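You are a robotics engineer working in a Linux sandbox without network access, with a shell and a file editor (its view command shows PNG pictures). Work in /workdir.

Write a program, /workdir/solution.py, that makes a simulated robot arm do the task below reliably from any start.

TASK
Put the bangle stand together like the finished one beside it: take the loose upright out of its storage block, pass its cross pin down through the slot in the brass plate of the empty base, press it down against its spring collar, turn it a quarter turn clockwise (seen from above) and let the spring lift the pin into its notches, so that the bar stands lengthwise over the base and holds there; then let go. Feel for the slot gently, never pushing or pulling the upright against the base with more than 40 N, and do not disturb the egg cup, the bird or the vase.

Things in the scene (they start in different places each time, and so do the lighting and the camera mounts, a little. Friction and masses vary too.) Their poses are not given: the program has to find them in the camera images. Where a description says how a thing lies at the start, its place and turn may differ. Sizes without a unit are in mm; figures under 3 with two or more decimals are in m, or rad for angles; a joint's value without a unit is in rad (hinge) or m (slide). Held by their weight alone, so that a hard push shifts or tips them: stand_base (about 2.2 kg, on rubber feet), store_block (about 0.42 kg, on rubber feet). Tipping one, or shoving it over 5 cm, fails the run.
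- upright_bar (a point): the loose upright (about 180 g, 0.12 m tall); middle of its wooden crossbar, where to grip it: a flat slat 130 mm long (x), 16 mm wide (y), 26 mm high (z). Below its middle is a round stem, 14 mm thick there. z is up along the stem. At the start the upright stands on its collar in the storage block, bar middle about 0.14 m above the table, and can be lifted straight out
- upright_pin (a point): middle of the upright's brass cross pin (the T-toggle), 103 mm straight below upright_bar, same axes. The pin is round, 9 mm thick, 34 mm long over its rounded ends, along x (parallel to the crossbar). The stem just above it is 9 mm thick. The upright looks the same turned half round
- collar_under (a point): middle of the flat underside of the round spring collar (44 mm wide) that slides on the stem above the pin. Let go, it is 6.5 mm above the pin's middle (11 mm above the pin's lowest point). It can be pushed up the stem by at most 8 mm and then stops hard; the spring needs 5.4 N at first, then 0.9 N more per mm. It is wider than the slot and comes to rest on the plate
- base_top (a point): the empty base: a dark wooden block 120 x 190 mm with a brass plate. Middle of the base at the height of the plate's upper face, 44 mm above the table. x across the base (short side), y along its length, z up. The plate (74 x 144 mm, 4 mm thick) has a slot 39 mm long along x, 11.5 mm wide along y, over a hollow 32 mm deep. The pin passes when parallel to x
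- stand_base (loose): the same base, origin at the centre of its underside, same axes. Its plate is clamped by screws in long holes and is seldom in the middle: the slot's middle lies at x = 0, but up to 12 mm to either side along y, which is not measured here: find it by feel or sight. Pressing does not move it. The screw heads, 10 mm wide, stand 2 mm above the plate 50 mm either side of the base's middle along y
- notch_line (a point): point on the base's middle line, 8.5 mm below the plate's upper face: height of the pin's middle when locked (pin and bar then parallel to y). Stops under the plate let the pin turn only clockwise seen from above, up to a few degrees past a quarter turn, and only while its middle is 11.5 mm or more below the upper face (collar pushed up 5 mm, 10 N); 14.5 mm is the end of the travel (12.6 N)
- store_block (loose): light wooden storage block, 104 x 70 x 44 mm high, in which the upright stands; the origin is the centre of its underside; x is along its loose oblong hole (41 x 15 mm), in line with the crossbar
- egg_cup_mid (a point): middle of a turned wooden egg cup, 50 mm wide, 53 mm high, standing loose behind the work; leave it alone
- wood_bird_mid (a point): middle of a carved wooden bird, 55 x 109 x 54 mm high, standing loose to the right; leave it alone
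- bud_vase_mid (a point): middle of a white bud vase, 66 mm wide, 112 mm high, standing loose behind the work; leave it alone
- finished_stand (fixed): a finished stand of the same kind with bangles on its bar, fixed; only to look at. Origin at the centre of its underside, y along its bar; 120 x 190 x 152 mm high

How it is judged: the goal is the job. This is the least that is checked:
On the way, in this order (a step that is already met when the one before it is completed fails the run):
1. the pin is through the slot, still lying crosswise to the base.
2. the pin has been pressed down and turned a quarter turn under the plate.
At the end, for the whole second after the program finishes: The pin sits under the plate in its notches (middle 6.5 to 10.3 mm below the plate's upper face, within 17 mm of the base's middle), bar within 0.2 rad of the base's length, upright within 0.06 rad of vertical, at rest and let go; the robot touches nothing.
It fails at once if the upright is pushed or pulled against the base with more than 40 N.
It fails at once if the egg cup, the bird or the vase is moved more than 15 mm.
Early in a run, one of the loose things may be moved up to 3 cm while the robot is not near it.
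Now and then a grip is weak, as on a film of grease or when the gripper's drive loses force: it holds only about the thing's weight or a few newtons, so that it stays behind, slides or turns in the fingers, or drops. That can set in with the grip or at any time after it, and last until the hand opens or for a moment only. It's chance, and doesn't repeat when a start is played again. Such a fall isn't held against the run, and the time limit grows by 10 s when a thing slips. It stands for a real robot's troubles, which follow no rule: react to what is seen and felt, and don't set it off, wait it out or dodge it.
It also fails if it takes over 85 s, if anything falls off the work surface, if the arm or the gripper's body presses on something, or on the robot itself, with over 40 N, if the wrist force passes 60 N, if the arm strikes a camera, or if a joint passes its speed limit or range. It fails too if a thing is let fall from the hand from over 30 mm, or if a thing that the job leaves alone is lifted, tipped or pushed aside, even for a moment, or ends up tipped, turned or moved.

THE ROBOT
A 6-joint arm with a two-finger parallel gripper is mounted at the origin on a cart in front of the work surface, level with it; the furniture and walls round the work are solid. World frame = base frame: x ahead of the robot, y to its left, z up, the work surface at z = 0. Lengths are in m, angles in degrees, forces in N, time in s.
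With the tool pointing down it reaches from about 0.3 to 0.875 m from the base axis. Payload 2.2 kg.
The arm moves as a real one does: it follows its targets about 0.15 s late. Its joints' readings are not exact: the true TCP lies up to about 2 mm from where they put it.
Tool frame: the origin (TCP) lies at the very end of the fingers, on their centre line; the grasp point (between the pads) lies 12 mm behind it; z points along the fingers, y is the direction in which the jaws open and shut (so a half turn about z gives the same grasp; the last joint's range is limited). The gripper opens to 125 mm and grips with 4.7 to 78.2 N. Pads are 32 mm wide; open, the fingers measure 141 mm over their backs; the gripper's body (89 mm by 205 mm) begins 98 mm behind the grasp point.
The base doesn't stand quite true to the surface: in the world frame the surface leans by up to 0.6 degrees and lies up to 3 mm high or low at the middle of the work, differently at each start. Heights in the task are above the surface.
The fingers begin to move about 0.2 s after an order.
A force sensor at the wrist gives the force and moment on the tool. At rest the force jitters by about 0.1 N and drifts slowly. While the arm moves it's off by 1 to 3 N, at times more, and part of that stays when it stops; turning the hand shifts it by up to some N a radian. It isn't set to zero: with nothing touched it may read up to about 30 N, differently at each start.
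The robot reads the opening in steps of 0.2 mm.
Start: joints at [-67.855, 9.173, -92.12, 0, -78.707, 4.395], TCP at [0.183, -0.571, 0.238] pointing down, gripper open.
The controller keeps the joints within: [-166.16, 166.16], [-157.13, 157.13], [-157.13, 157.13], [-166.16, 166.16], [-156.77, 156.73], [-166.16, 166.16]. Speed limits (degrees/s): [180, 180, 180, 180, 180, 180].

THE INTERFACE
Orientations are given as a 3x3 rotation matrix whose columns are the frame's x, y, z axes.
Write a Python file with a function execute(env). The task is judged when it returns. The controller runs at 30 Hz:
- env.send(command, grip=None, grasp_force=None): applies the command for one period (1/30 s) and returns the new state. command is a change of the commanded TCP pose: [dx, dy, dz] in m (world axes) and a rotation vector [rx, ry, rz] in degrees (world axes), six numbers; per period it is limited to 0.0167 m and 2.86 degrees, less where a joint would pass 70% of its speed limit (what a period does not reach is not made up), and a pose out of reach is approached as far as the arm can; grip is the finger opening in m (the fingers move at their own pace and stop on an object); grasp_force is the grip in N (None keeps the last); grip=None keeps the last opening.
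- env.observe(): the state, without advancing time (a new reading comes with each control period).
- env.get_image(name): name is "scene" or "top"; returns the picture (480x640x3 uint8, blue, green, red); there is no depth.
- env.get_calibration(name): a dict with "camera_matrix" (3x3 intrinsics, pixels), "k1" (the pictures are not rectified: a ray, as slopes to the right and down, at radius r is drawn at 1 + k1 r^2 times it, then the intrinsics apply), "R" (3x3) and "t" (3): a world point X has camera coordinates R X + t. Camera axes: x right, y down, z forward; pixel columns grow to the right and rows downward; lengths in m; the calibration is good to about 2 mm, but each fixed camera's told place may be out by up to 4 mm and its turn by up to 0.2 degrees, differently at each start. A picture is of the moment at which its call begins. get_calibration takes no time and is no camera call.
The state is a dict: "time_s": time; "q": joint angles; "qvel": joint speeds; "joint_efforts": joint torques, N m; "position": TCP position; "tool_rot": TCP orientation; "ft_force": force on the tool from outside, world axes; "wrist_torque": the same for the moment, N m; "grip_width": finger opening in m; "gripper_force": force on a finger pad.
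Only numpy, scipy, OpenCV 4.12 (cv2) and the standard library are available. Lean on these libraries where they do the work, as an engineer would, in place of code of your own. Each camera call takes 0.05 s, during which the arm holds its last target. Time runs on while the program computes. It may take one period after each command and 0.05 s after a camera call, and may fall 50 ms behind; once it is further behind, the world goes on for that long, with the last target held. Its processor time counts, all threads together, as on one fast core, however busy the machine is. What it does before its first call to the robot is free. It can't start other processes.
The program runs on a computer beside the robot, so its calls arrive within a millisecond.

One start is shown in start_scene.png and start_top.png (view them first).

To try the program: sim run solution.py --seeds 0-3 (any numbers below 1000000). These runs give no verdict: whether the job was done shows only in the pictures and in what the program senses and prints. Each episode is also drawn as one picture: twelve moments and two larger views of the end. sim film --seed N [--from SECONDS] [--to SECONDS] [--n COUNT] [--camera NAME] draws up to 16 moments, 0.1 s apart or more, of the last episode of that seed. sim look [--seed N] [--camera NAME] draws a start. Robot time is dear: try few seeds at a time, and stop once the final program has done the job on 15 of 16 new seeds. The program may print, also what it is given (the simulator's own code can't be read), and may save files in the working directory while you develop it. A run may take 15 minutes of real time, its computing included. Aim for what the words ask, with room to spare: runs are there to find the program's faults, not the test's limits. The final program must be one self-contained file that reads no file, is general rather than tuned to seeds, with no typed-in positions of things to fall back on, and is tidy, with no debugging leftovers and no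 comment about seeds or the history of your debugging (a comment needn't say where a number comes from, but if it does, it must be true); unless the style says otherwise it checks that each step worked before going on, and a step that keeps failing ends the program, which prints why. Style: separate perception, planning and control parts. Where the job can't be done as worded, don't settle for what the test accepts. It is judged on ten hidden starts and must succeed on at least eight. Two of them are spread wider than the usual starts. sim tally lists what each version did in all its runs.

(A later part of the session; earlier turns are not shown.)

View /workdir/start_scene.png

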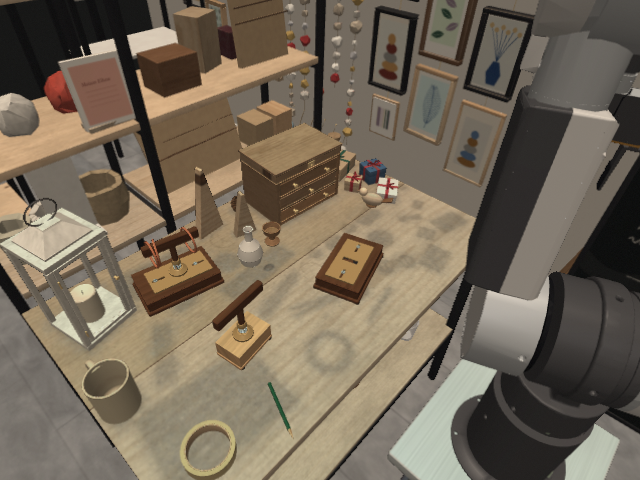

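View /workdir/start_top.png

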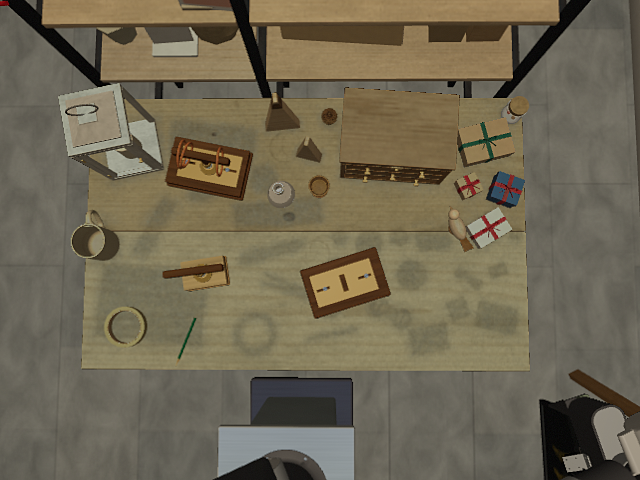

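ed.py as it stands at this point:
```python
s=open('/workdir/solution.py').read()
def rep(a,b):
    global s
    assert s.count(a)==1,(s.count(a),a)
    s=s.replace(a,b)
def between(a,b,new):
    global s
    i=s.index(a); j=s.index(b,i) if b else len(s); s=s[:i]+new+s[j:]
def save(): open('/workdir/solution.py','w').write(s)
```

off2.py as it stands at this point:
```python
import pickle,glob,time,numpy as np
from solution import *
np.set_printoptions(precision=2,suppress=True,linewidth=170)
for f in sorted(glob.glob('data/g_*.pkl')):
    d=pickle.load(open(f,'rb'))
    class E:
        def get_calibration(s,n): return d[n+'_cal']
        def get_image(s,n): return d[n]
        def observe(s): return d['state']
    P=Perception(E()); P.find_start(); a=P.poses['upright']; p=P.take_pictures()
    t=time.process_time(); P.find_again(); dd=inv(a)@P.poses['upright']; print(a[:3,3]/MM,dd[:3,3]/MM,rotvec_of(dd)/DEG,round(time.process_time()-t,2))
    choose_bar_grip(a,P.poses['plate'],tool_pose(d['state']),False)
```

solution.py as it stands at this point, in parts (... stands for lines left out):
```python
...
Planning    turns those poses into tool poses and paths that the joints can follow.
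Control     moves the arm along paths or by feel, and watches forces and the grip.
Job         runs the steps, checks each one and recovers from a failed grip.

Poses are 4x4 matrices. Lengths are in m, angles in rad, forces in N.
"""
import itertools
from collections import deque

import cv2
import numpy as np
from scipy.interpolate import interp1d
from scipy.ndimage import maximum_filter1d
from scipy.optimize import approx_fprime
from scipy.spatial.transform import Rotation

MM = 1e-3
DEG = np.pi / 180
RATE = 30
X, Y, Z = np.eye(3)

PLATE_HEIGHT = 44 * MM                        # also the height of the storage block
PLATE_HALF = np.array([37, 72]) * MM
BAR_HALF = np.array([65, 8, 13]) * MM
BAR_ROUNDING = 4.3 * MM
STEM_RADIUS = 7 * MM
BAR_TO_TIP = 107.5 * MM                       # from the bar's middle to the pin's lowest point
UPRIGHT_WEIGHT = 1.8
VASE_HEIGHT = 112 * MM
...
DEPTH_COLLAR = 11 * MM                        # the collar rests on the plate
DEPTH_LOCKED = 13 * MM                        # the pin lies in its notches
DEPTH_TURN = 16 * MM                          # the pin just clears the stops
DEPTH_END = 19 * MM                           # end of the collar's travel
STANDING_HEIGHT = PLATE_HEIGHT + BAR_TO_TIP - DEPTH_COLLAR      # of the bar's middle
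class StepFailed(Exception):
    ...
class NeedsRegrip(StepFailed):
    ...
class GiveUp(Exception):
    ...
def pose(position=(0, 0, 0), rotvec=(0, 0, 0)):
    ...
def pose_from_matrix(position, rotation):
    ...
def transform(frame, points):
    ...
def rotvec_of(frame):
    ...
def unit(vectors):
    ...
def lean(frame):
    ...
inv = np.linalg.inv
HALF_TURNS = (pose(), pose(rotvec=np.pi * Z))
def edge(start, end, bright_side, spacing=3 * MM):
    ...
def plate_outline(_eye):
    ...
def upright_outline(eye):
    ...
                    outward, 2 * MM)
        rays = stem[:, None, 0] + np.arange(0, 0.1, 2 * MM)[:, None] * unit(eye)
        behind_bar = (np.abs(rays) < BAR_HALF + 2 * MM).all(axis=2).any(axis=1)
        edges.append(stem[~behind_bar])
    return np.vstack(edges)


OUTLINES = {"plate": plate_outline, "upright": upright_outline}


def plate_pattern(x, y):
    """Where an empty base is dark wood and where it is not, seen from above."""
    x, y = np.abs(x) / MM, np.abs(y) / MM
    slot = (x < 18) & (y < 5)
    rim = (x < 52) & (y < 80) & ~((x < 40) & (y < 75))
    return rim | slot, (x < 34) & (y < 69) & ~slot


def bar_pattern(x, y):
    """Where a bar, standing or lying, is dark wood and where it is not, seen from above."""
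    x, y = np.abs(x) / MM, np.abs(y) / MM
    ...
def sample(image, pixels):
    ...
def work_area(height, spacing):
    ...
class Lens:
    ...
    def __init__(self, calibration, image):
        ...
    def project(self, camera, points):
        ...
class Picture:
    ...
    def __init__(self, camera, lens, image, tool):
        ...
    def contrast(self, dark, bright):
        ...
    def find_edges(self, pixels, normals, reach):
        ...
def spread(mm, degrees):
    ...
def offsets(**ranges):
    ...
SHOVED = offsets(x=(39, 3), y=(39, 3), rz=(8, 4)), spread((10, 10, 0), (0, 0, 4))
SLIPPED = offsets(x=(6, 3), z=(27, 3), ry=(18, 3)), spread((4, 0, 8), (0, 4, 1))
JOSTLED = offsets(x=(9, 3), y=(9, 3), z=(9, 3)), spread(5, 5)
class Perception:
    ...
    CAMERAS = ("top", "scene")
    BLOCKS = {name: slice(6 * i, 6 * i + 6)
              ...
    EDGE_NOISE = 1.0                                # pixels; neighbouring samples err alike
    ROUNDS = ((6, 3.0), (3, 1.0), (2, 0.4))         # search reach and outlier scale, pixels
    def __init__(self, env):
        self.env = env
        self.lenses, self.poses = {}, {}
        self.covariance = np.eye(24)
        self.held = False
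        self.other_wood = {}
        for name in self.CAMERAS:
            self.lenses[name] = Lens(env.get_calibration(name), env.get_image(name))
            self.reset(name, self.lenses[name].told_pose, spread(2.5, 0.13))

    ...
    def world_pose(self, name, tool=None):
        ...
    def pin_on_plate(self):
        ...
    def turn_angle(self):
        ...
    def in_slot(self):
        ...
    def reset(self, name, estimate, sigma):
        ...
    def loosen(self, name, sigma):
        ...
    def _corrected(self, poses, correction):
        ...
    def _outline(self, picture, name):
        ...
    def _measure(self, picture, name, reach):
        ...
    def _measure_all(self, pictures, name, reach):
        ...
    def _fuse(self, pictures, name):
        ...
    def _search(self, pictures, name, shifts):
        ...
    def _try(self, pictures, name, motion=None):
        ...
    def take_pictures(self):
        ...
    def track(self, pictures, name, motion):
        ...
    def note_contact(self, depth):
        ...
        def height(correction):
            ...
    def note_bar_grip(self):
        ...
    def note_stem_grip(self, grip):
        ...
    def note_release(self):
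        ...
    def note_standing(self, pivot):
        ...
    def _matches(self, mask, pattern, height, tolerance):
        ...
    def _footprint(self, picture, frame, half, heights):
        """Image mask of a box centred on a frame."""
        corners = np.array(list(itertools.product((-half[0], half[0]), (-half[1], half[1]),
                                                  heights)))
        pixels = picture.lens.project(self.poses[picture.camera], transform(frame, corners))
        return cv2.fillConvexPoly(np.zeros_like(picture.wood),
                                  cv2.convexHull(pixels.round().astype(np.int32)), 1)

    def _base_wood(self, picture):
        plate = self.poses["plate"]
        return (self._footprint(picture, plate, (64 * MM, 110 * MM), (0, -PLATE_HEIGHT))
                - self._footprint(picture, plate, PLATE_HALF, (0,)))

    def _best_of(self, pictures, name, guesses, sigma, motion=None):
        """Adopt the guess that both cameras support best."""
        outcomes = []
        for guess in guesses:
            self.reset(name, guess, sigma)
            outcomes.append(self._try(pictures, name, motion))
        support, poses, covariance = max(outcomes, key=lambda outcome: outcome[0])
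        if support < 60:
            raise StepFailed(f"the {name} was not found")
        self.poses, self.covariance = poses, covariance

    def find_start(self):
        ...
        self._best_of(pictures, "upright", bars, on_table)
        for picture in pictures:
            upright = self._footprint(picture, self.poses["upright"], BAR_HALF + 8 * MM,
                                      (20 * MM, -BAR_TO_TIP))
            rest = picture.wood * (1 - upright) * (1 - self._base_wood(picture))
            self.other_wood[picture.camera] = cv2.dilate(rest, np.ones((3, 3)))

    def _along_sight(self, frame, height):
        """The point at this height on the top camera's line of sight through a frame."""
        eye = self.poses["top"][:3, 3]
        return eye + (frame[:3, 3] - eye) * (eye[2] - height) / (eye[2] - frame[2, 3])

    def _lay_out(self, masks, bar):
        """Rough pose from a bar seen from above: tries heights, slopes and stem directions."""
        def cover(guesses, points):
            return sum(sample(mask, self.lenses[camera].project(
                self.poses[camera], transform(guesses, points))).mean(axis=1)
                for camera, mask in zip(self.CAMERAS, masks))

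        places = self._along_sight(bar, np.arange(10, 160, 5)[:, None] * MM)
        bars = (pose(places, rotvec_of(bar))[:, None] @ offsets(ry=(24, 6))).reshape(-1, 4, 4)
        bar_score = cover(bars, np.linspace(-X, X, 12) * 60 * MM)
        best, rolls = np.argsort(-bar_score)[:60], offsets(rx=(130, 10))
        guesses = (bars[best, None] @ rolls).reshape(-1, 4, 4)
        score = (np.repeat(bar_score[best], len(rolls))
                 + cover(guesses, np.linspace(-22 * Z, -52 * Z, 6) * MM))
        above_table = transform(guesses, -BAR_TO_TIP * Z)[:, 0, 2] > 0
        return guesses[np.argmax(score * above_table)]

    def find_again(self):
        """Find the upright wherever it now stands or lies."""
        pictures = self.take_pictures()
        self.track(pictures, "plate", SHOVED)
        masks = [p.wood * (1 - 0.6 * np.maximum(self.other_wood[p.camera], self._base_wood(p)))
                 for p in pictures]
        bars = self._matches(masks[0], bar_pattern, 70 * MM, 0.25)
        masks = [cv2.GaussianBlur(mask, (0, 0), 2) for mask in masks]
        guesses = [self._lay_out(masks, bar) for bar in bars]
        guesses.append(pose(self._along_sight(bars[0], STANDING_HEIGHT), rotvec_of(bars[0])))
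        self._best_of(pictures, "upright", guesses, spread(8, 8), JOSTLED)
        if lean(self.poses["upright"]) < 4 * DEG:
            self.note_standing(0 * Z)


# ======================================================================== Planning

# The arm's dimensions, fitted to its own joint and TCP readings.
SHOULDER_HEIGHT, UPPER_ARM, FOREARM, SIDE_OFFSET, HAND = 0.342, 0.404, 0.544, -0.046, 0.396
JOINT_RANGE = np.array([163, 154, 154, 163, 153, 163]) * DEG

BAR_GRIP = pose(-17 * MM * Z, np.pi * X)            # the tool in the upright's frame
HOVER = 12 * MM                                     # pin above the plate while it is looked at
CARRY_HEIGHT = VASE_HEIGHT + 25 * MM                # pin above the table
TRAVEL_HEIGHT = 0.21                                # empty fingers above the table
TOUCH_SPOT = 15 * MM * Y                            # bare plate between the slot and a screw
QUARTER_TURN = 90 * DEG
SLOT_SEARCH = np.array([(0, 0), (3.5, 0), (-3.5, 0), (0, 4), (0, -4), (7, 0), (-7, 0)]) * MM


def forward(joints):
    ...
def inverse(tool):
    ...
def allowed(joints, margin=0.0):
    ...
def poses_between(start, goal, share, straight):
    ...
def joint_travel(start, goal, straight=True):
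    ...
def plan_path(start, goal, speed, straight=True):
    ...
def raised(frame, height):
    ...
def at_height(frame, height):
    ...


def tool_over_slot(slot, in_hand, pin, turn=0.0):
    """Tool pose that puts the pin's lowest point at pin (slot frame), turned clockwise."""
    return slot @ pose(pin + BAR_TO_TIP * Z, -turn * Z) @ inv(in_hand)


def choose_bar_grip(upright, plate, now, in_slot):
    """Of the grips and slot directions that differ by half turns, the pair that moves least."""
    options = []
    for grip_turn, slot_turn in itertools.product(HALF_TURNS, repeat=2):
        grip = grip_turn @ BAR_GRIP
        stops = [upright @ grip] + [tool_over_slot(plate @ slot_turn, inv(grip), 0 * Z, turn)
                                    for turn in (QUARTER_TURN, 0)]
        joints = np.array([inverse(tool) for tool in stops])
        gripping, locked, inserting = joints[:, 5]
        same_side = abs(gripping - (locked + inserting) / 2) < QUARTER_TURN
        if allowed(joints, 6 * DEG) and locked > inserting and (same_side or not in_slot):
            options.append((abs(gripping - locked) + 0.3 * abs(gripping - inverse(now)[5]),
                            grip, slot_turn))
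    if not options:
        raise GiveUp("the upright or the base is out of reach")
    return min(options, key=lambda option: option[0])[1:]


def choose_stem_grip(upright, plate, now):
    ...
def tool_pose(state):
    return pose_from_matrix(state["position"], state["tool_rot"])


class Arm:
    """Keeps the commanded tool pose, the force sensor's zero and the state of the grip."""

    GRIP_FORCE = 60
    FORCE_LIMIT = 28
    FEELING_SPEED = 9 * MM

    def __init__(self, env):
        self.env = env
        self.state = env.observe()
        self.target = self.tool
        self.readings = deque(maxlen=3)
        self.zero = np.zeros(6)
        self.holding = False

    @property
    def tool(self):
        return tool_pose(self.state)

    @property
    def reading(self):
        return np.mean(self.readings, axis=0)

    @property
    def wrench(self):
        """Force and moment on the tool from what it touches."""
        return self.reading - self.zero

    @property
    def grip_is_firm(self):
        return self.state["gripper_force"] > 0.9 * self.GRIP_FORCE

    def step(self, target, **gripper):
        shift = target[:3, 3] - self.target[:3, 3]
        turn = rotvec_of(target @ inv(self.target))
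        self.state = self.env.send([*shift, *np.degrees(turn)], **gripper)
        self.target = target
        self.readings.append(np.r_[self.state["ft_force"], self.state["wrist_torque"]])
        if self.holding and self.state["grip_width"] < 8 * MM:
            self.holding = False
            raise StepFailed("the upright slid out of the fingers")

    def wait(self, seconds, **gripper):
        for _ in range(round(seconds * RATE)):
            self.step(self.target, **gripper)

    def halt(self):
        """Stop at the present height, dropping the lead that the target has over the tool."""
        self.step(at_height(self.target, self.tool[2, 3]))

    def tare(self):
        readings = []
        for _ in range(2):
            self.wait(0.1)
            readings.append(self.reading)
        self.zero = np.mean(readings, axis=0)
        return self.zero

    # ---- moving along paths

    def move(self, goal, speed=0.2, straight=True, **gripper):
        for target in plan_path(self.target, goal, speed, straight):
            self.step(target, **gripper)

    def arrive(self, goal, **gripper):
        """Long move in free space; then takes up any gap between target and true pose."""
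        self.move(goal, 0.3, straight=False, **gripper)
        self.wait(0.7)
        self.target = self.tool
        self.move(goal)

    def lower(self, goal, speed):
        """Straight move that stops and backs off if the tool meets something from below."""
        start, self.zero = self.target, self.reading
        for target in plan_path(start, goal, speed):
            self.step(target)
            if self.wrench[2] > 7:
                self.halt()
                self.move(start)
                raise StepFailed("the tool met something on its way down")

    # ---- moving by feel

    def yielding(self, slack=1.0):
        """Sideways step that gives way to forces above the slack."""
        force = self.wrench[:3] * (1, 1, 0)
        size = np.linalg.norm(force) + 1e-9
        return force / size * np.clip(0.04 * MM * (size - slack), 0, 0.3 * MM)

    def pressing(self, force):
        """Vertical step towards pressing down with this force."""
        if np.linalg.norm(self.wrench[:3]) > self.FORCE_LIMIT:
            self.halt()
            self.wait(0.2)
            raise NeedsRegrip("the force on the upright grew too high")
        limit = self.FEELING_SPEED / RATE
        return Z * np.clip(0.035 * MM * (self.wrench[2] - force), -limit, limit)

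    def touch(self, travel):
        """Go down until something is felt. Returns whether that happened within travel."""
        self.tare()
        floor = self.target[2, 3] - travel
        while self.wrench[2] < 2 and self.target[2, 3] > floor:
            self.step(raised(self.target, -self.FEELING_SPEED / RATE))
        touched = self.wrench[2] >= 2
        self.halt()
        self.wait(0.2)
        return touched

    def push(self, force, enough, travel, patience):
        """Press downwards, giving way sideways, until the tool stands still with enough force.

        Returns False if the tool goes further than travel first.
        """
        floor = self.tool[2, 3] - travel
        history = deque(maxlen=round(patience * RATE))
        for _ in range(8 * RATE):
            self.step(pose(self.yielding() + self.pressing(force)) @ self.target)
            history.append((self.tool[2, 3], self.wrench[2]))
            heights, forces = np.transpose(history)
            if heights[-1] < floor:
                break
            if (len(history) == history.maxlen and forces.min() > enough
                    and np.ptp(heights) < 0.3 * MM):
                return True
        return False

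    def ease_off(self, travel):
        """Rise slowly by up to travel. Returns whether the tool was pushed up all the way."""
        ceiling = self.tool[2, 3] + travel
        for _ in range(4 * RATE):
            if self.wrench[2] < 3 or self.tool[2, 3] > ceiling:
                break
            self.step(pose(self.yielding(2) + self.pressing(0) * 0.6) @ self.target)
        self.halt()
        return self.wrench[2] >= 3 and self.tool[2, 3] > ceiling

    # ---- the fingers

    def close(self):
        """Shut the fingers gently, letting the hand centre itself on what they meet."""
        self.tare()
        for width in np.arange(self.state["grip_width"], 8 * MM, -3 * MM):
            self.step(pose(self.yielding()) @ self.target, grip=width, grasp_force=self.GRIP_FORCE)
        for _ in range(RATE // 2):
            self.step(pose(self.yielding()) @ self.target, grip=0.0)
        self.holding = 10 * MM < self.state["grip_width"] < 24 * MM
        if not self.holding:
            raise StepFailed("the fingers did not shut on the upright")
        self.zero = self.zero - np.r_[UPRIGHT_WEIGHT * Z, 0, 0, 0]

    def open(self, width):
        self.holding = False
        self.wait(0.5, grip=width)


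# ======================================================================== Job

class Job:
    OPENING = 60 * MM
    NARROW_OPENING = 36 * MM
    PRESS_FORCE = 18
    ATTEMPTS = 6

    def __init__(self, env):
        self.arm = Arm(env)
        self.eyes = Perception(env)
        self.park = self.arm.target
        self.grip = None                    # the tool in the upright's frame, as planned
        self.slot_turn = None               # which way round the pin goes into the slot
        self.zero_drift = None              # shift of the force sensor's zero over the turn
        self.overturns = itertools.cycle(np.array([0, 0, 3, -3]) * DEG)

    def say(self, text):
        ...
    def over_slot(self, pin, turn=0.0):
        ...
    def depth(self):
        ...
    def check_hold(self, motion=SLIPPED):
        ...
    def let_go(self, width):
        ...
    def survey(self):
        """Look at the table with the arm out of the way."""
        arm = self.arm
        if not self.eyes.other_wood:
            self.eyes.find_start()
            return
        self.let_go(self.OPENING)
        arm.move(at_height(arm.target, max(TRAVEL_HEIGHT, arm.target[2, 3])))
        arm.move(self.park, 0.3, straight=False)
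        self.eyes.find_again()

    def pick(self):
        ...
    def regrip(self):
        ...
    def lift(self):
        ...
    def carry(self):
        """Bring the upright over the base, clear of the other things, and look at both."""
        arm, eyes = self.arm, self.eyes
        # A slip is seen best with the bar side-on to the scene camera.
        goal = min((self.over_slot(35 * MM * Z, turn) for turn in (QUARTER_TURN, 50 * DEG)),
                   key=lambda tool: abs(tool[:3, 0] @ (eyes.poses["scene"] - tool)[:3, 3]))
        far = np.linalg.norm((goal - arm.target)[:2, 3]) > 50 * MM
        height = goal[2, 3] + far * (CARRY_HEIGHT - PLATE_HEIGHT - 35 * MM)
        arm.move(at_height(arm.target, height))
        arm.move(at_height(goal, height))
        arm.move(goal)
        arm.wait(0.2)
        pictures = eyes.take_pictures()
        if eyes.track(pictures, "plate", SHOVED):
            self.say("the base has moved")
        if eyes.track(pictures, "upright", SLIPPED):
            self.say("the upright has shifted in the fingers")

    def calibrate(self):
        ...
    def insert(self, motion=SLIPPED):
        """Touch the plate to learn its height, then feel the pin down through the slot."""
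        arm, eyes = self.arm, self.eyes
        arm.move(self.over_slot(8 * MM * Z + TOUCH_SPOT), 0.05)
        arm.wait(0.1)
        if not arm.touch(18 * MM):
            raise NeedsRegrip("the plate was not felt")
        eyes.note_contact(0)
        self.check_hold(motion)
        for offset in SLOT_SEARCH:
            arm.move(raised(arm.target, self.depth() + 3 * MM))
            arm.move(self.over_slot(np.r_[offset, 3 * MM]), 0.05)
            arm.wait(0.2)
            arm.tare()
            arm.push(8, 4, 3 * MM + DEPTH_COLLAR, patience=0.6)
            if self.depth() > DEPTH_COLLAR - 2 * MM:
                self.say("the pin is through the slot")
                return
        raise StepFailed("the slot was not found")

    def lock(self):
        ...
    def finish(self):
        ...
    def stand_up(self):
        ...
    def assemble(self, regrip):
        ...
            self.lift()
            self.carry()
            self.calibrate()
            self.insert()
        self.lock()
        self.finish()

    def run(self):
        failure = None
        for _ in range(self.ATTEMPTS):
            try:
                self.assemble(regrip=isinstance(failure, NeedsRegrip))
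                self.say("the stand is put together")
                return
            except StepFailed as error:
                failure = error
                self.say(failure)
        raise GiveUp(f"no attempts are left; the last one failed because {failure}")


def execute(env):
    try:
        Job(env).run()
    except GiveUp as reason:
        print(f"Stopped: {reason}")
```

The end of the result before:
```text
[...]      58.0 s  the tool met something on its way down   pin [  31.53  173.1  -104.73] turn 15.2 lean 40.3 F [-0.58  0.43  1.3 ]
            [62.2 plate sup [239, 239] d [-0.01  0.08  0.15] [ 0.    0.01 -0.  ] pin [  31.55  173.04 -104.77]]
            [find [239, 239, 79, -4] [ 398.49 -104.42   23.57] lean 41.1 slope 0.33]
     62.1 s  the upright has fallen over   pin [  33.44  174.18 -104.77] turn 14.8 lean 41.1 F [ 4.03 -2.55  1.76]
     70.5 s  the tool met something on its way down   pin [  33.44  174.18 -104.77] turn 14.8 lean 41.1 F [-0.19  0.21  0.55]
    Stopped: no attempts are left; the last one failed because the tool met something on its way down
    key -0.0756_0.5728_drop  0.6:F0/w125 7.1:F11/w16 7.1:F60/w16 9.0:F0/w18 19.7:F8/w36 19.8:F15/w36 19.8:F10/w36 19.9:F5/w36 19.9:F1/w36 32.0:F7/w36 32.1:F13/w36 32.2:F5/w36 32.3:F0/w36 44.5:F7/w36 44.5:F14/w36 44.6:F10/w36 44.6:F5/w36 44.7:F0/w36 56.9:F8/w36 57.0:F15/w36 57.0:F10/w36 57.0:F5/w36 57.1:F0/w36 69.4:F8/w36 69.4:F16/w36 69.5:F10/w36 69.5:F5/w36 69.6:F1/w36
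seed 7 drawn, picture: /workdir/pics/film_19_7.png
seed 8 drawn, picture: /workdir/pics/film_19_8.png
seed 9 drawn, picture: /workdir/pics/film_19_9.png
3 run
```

```bash
cd /workdir; cat > v5.py <<'E'
import pickle,cv2,numpy as np,sys
rows=[]
for key in sys.argv[1:]:
    log,pics,cal,SN=pickle.load(open('data/s_%s.pkl'%key,'rb'))
    i=[s[0] for s in SN if s[1]=='plate' and not s[5]][0]
    rows.append(np.hstack([pics[i][2][70:390,40:600],pics[i+1][2][120:440,50:610]]))
cv2.imwrite('pics/a.png',cv2.resize(np.vstack(rows),None,fx=1.6,fy=1.6,interpolation=cv2.INTER_CUBIC))
E
python3 v5.py -0.1026_0.5586_drop -0.0815_0.5804_drop -0.0756_0.5728_drop
```

View /workdir/pics/a.png

View /workdir/pics/film_19_8.png

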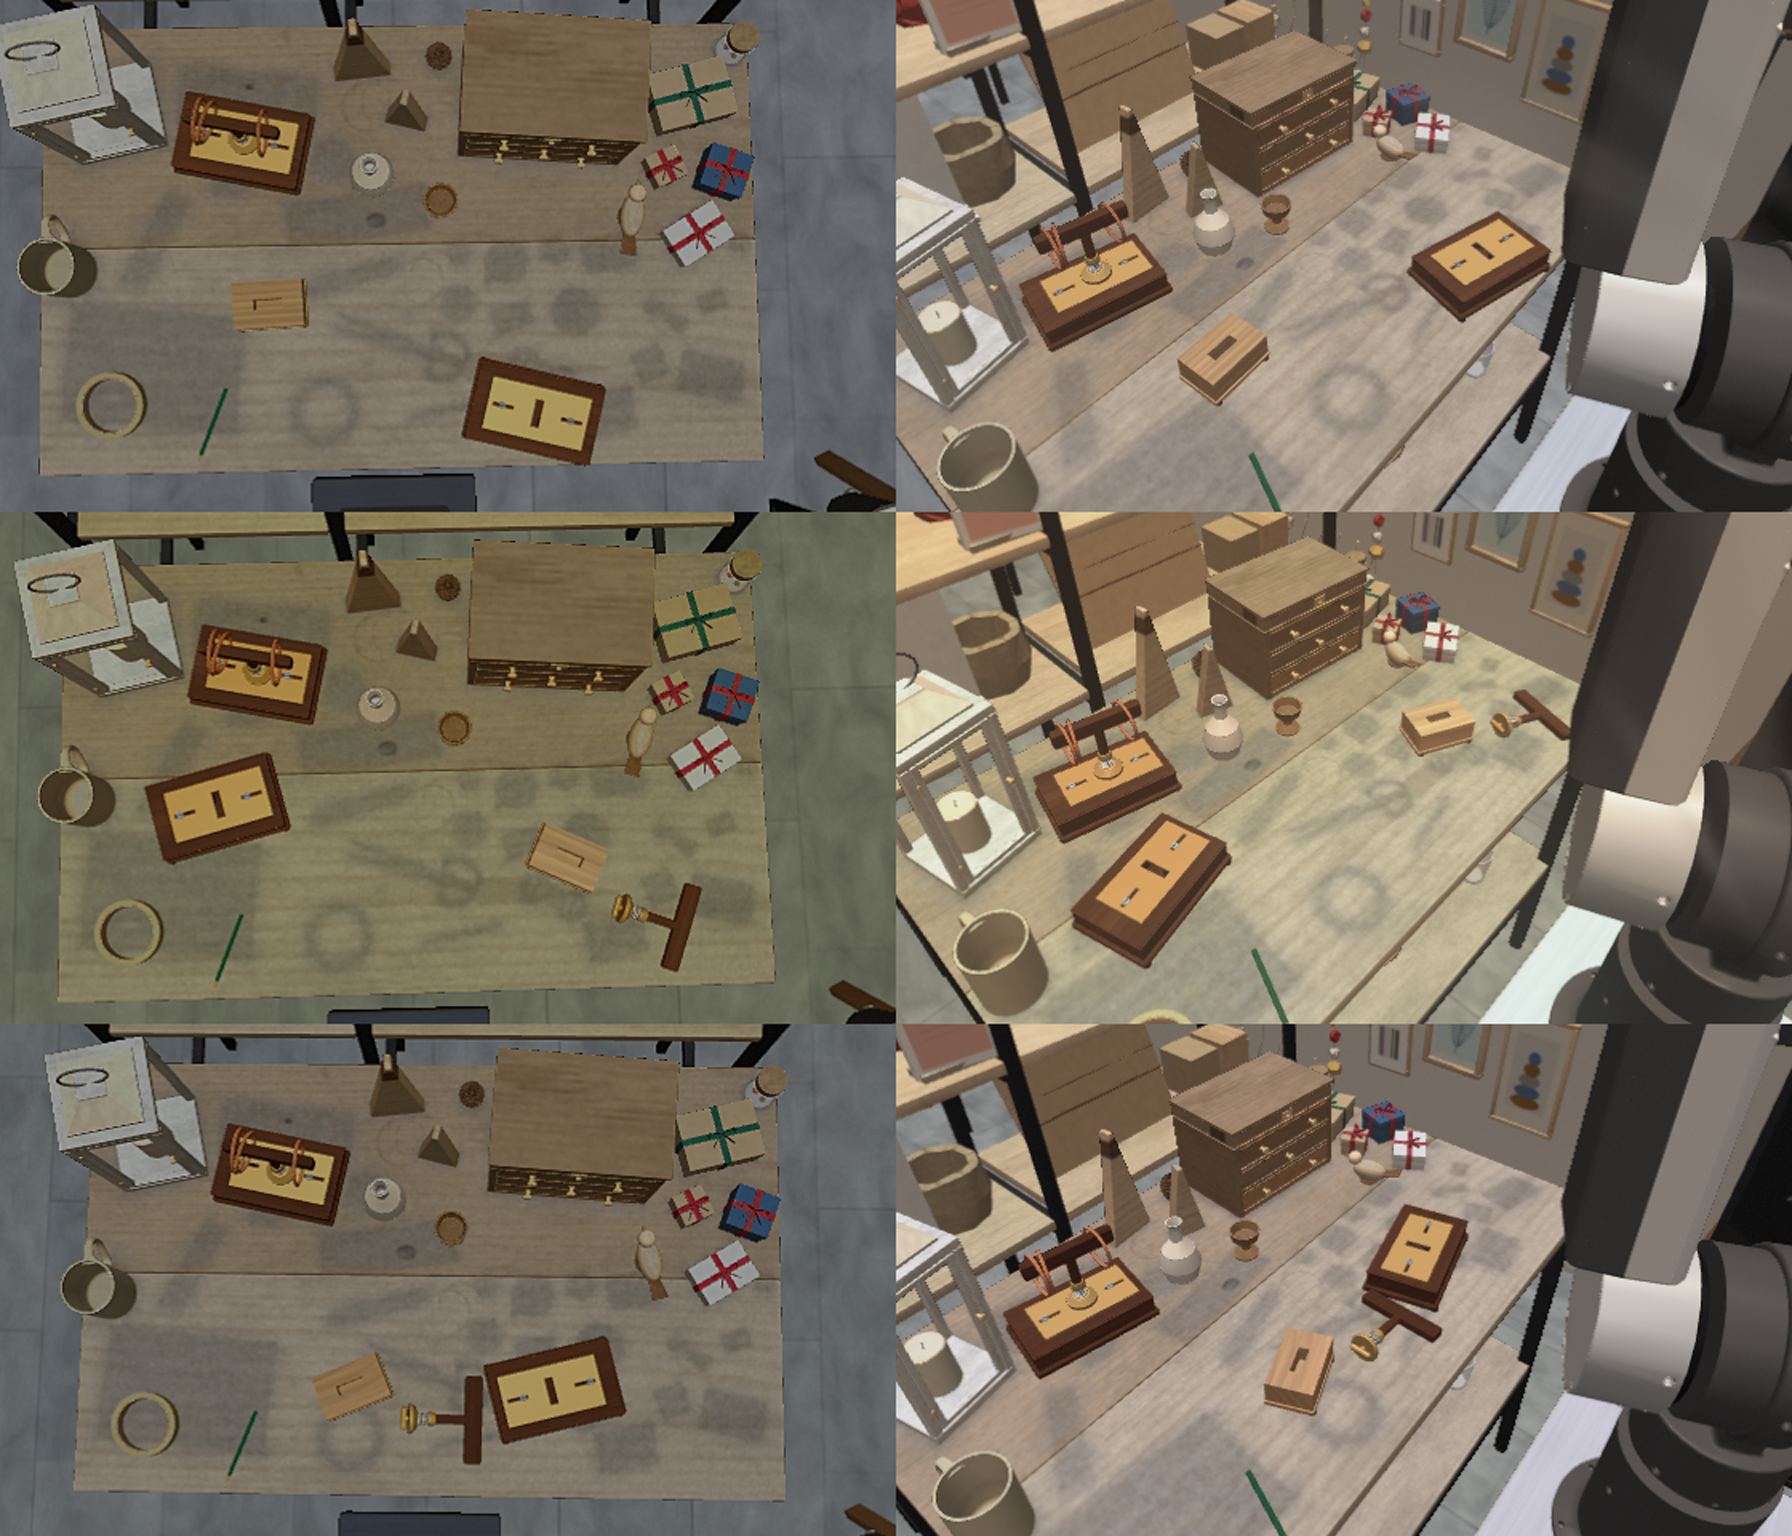

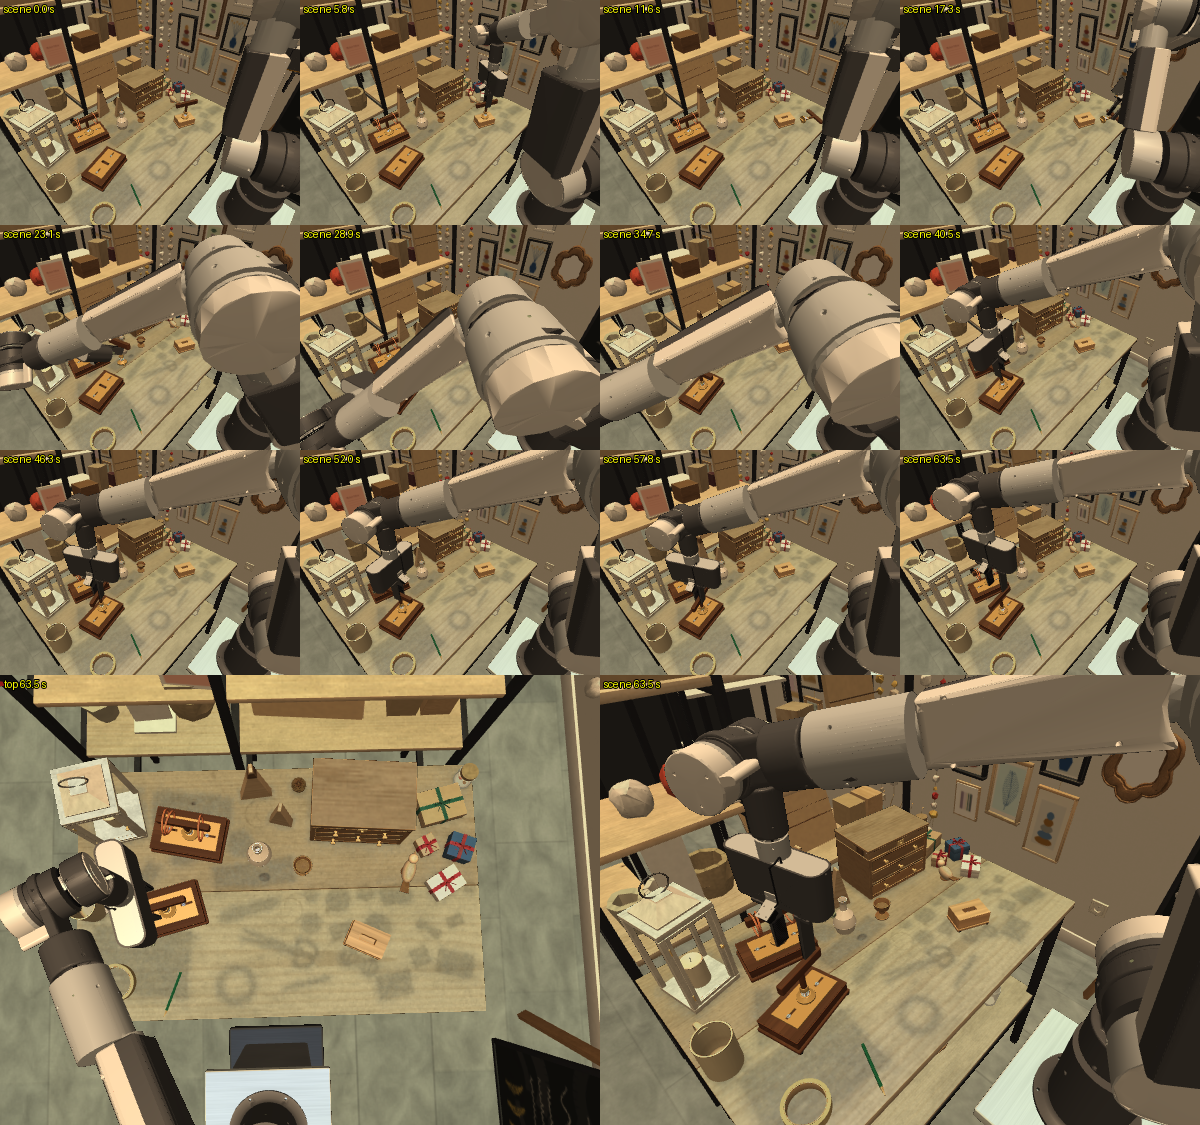

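```bash
cd /workdir; python3 - <<'E'
from ed import *
between('    def _base_wood','    def _best_of','''    def _base_footprint(self, picture):
        return self._footprint(picture, self.poses["plate"], (70 * MM, 116 * MM),
                               (0, -PLATE_HEIGHT))

    def _plate_pixel(self, camera):
        return self.lenses[camera].project(self.poses[camera], self.poses["plate"][:3, 3])

    def _new_wood(self, picture):
        """Dark wood that belongs neither to the base nor to the other things on the table."""
        others, base, plate_pixel = self.background[picture.camera]
        shift = self._plate_pixel(picture.camera) - plate_pixel
        base = cv2.warpAffine(base, np.c_[np.eye(2), shift], base.shape[::-1])
        return picture.wood * (1 - cv2.dilate(np.maximum(others, base), np.ones((3, 3))))

    def _cover(self, masks, frames, points):
        """For each frame, the mean over both cameras' masks at points given in that frame."""
        return np.mean([sample(mask, self.lenses[camera].project(
            self.poses[camera], transform(frames, points))).mean(axis=1)
            for camera, mask in zip(self.CAMERAS, masks)], axis=0)

''')
between('    def _best_of','    def _along_sight','''    def _best_of(self, pictures, name, guesses, sigma, motion=None, plausible=lambda _: True):
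        """Adopt the guess that both cameras support best."""
        outcomes = []
        for guess in guesses:
            self.reset(name, guess, sigma)
            support, poses, covariance = self._try(pictures, name, motion)
            if support > 60 and plausible(poses[name]):
                outcomes.append((support, poses, covariance))
        if not outcomes:
            raise StepFailed(f"the {name} was not found")
        _, self.poses, self.covariance = max(outcomes, key=lambda outcome: outcome[0])

    def find_start(self):
        """Find the empty base and the upright in its block, and note what else there is."""
        pictures = self.take_pictures()
        top, on_table = pictures[0], spread((20, 20, 3), (0.3, 0.3, 5))
        self._best_of(pictures, "plate",
                      self._matches(top.wood, plate_pattern, PLATE_HEIGHT, 0.2), on_table)
        bars = self._matches(top.wood * (1 - 0.6 * self._base_footprint(top)), bar_pattern,
                             STANDING_HEIGHT, 0.1)
        self._best_of(pictures, "upright", bars, on_table)

        upright = self.poses["upright"]
        for picture in pictures:
            base = self._base_footprint(picture)
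            wood = picture.wood * (1 - self._footprint(picture, upright, BAR_HALF + 6 * MM,
                                                       (20 * MM, -60 * MM)))
            self.background[picture.camera] = (wood * (1 - base), wood * base,
                                               self._plate_pixel(picture.camera))

        # Things show sharp outlines; the table has only stains and thin lines.
        sharp = cv2.morphologyEx(cv2.medianBlur(top.brightness, 5), cv2.MORPH_GRADIENT,
                                 np.ones((3, 3))) > 0.15
        block = self._footprint(top, upright, (75 * MM, 50 * MM), (15 * MM, -STANDING_HEIGHT))
        sharp = sharp * (1 - block) * (1 - self._base_footprint(top))
        grid = work_area(VASE_HEIGHT * 0.7, 3 * MM)
        self.clutter = grid[sample(sharp, top.lens.project(self.poses["top"], grid)) > 0.5][:, :2]

''')
between('    def _lay_out','# ======================================================================== Planning','''    def _lay_out(self, masks, bar):
        """Rough pose from a bar seen from above: tries heights, slopes and stem directions."""
        places = self._along_sight(bar, np.arange(10, 160, 5)[:, None] * MM)
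        bars = (pose(places, rotvec_of(bar))[:, None] @ offsets(ry=(24, 6))).reshape(-1, 4, 4)
        bar_score = self._cover(masks, bars, BAR_AXIS)
        best, rolls = np.argsort(-bar_score)[:60], offsets(rx=(130, 10))
        guesses = (bars[best, None] @ rolls).reshape(-1, 4, 4)
        score = np.repeat(bar_score[best], len(rolls)) + self._cover(masks, guesses, STEM_AXIS)
        above_table = transform(guesses, -BAR_TO_TIP * Z)[:, 0, 2] > 0
        return guesses[np.argmax(score * above_table)]

    def find_again(self):
        """Find the upright wherever it now stands or lies."""
        pictures = self.take_pictures()
        self.track(pictures, "plate", SHOVED)
        new_wood = [self._new_wood(picture) for picture in pictures]
        masks = [0.4 * picture.wood + 0.6 * new for picture, new in zip(pictures, new_wood)]
        bars = self._matches(masks[0], bar_pattern, 70 * MM, 0.25)
        masks = [cv2.GaussianBlur(mask, (0, 0), 2) for mask in masks]
        guesses = [self._lay_out(masks, bar) for bar in bars]
        for height, roll in RESTING_POSES:
            guesses.append(pose(self._along_sight(bars[0], height), rotvec_of(bars[0]))
                           @ pose(rotvec=roll * X))
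        self._best_of(pictures, "upright", guesses, spread(8, 8), JOSTLED, lambda found: (
            self._cover(new_wood, found[None], np.vstack([BAR_AXIS, STEM_AXIS]))[0] > 0.15))
        if lean(self.poses["upright"]) < 4 * DEG:
            self.note_standing(0 * Z)


''')
rep('''OUTLINES = {"plate": plate_outline, "upright": upright_outline}
''','''OUTLINES = {"plate": plate_outline, "upright": upright_outline}
BAR_AXIS = np.linspace(-60 * X, 60 * X, 12) * MM
STEM_AXIS = np.linspace(-22 * Z, -52 * Z, 6) * MM

# Height of the bar and roll about it: standing, or lying on bar and collar on table or base.
RESTING_POSES = [(STANDING_HEIGHT, 0)] + list(itertools.product(
    (10 * MM, PLATE_HEIGHT + 10 * MM), (97 * DEG, -97 * DEG)))
''')
rep('''        self.other_wood = {}
''','''        self.background = {}                        # per camera, the wood seen at the start
        self.clutter = None                         # table positions of other things' outlines
''')
rep("if not self.eyes.other_wood:","if not self.eyes.background:")
rep('''CARRY_HEIGHT = VASE_HEIGHT + 25 * MM                # pin above the table
''','''LOW_CARRY = 24 * MM                                 # pin above the plate if the way is clear
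HIGH_CARRY = VASE_HEIGHT + 25 * MM - PLATE_HEIGHT
''')
rep('''def choose_bar_grip''','''def extra_clearance(start, goal, clutter):
    """How much higher than usual to carry: not at all, unless something stands near the way."""
    way = np.linspace(start[:2, 3], goal[:2, 3], 50)
    blocked = (cdist(way, clutter) < 60 * MM).any()
    return blocked * (HIGH_CARRY - LOW_CARRY)


def choose_bar_grip''')
rep("from scipy.spatial.transform","from scipy.spatial.distance import cdist\nfrom scipy.spatial.transform")
rep("self.over_slot(35 * MM * Z, turn) for","self.over_slot(LOW_CARRY * Z, turn) for")
between('        far = np.linalg','        arm.wait(0.2)\n        pictures','''        height = goal[2, 3] + extra_clearance(arm.target, goal, eyes.clutter)
        arm.move(at_height(arm.target, height))
        arm.move(at_height(goal, height))
        if height > goal[2, 3]:
            arm.move(goal)
''')
between('    def run(self)','def execute','''    def run(self):
        failure, tally = None, Counter()
        while True:
            try:
                self.assemble(regrip=isinstance(failure, NeedsRegrip))
                self.say("the stand is put together")
                return
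            except StepFailed as error:
                failure = error
                self.say(failure)
            tally[str(failure)] += 1
            if max(tally.values()) >= self.REPEATS or tally.total() >= self.ATTEMPTS:
                raise GiveUp(f"too many failures, the last being that {failure}")


''')
rep("    ATTEMPTS = 6\n","    ATTEMPTS = 7\n    REPEATS = 3                             # of one and the same failure\n")
rep("import deque","import Counter, deque")
rep("np.array([0, 0, 3, -3])","np.array([0, 3, -3])")
save()
E
cat > off3.py <<'E'
import pickle,glob,time,numpy as np,cv2
from solution import *
np.set_printoptions(precision=2,suppress=True,linewidth=170)
T=[]
for f in sorted(glob.glob('data/g_*.pkl'))+glob.glob('data/s_*drop.pkl'):
    d=pickle.load(open(f,'rb'))
    if 'drop' in f: d={'top':d[1][2][2],'scene':d[1][3][2],'top_cal':d[2]['top'],'scene_cal':d[2]['scene'],'state':d[1][0][1]}
    class E:
        def get_calibration(s,n): return d[n+'_cal']
        def get_image(s,n): return d[n]
        def observe(s): return d['state']
    P=Perception(E()); P.find_start(); im=d['top'].copy()
    for u in P.lenses['top'].project(P.poses['top'],np.c_[P.clutter,np.full(len(P.clutter),.078)]).round().astype(int): im[u[1],u[0]]=(255,0,255)
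    dist=cdist(np.linspace(P.poses['plate'][:2,3],P.poses['upright'][:2,3],50),P.clutter).min()
    cv2.putText(im,'%.0f'%(dist/MM),(250,370),0,.7,(0,255,255),2); T.append(im[110:390,70:540])
T+=[T[0]*0]*(-len(T)%4)
cv2.imwrite('pics/a.png',np.vstack([np.hstack(T[i:i+4]) for i in range(0,len(T),4)]))
E
python3 off3.py
cat > off4.py <<'E'
import pickle,glob,time,numpy as np,cv2,sys
from solution import *
np.set_printoptions(precision=2,suppress=True,linewidth=170)
T=[]; S=[]; t0=Perception._try
def _t(s,*a):
    r=t0(s,*a); S.append(round(float(r[0]))); return r
Perception._try=_t
for f in sorted(glob.glob('data/s_*drop*.pkl')):
    log,pics,cal,SN=pickle.load(open(f,'rb'))
    class E:
        i=2
        def get_calibration(s,n): return cal[n]
        def get_image(s,n): return pics[s.i+(n=='scene')][2]
        def observe(s): return pics[s.i+1][1]
    e=E(); P=Perception(e); P.find_start(); ii=[s[0] for s in SN if s[1]=='plate' and not s[5]]
    if not ii: continue
    e.i=ii[0]; S.clear(); t=time.process_time()
    try: P.find_again()
    except StepFailed as x: print(f,x,S); 
    else:
        U=P.poses['upright']; print(f,S,U[:3,3]/MM,'lean %.0f slope %.2f'%(lean(U)/DEG,U[2,0]),'%.1fs'%(time.process_time()-t),end=' ')
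        try: g,sl=choose_stem_grip(U,P.poses['plate'],tool_pose(e.observe())); print(np.degrees(inverse(U@g)).round(),np.degrees(inverse(tool_over_slot(P.poses['plate']@sl,inv(g),0*Z))).round())
        except GiveUp as x: print(x)
    for p in P.take_pictures():
        cam,pts,_,_=P._outline(p,'upright'); u=p.lens.project(cam,pts); c=u.mean(0).astype(int).clip(60,(580,420)); R=60
        im=cv2.resize(e.get_image(p.camera)[c[1]-R:c[1]+R,c[0]-R:c[0]+R],None,fx=2.5,fy=2.5,interpolation=cv2.INTER_CUBIC)
        for q in u: cv2.circle(im,tuple(((q-c+R+.5)*2.5).astype(int)),1,(0,255,0),-1)
        T.append(im)
T+=[T[0]*0]*(-len(T)%6)
cv2.imwrite('pics/b.png',np.vstack([np.hstack(T[i:i+6]) for i in range(0,len(T),6)]))
E
python3 off4.py; python3 off2.py; python3 --version
```

View /workdir/pics/a.png

```text
data/s_-0.0756_0.5728_drop.pkl [-83, 239, 83, -3, 231, 148, 134, 39] [ 394.57 -104.78   11.13] lean 97 slope -0.01 0.7s [ -31.   16. -120.   32.  -67.   41.] [  25.    8. -137.  -65.  -74.  144.]
data/s_-0.0815_0.5804_drop.pkl [-17, 253, 226, -117, 118, 230, 117, 43] [ 365.28 -432.46   11.86] lean 97 slope 0.00 0.6s [-60.  37. -90.  26. -79.  38.] [  54.   48.  -78.  -44. -100.  140.]
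data/s_-0.1026_0.5586_drop.pkl the upright was not found [-79, 246, 69, 66, -47, -56, 85, 69, 70, 31]
[537.84  68.27 141.71] [0.13 0.12 0.48] [-0.03  0.05  0.13] 0.64
[ 623.02 -102.63  141.11] [0.77 0.43 1.93] [0.   0.   0.01] 0.64
[566.27 248.7  141.2 ] [0.02 0.07 0.33] [ 0.03 -0.01 -0.09] 0.63
[ 547.   -218.24  140.73] [-0.01  0.27  0.24] [0.01 0.04 0.05] 0.62
[518.86 150.29 143.8 ] [-0.01  0.25  0.37] [0.   0.09 0.21] 0.63
[ 447.69 -169.7   143.48] [0.23 0.34 0.53] [-0.03 -0.05 -0.01] 0.63
[ 446.6  -116.12  141.48] [-0.1   0.15  0.39] [0.05 0.03 0.02] 0.64
[560.76 -99.56 141.65] [ 0.32 -0.06  0.67] [ 0.01  0.   -0.  ] 0.7
Python 3.13.15
```

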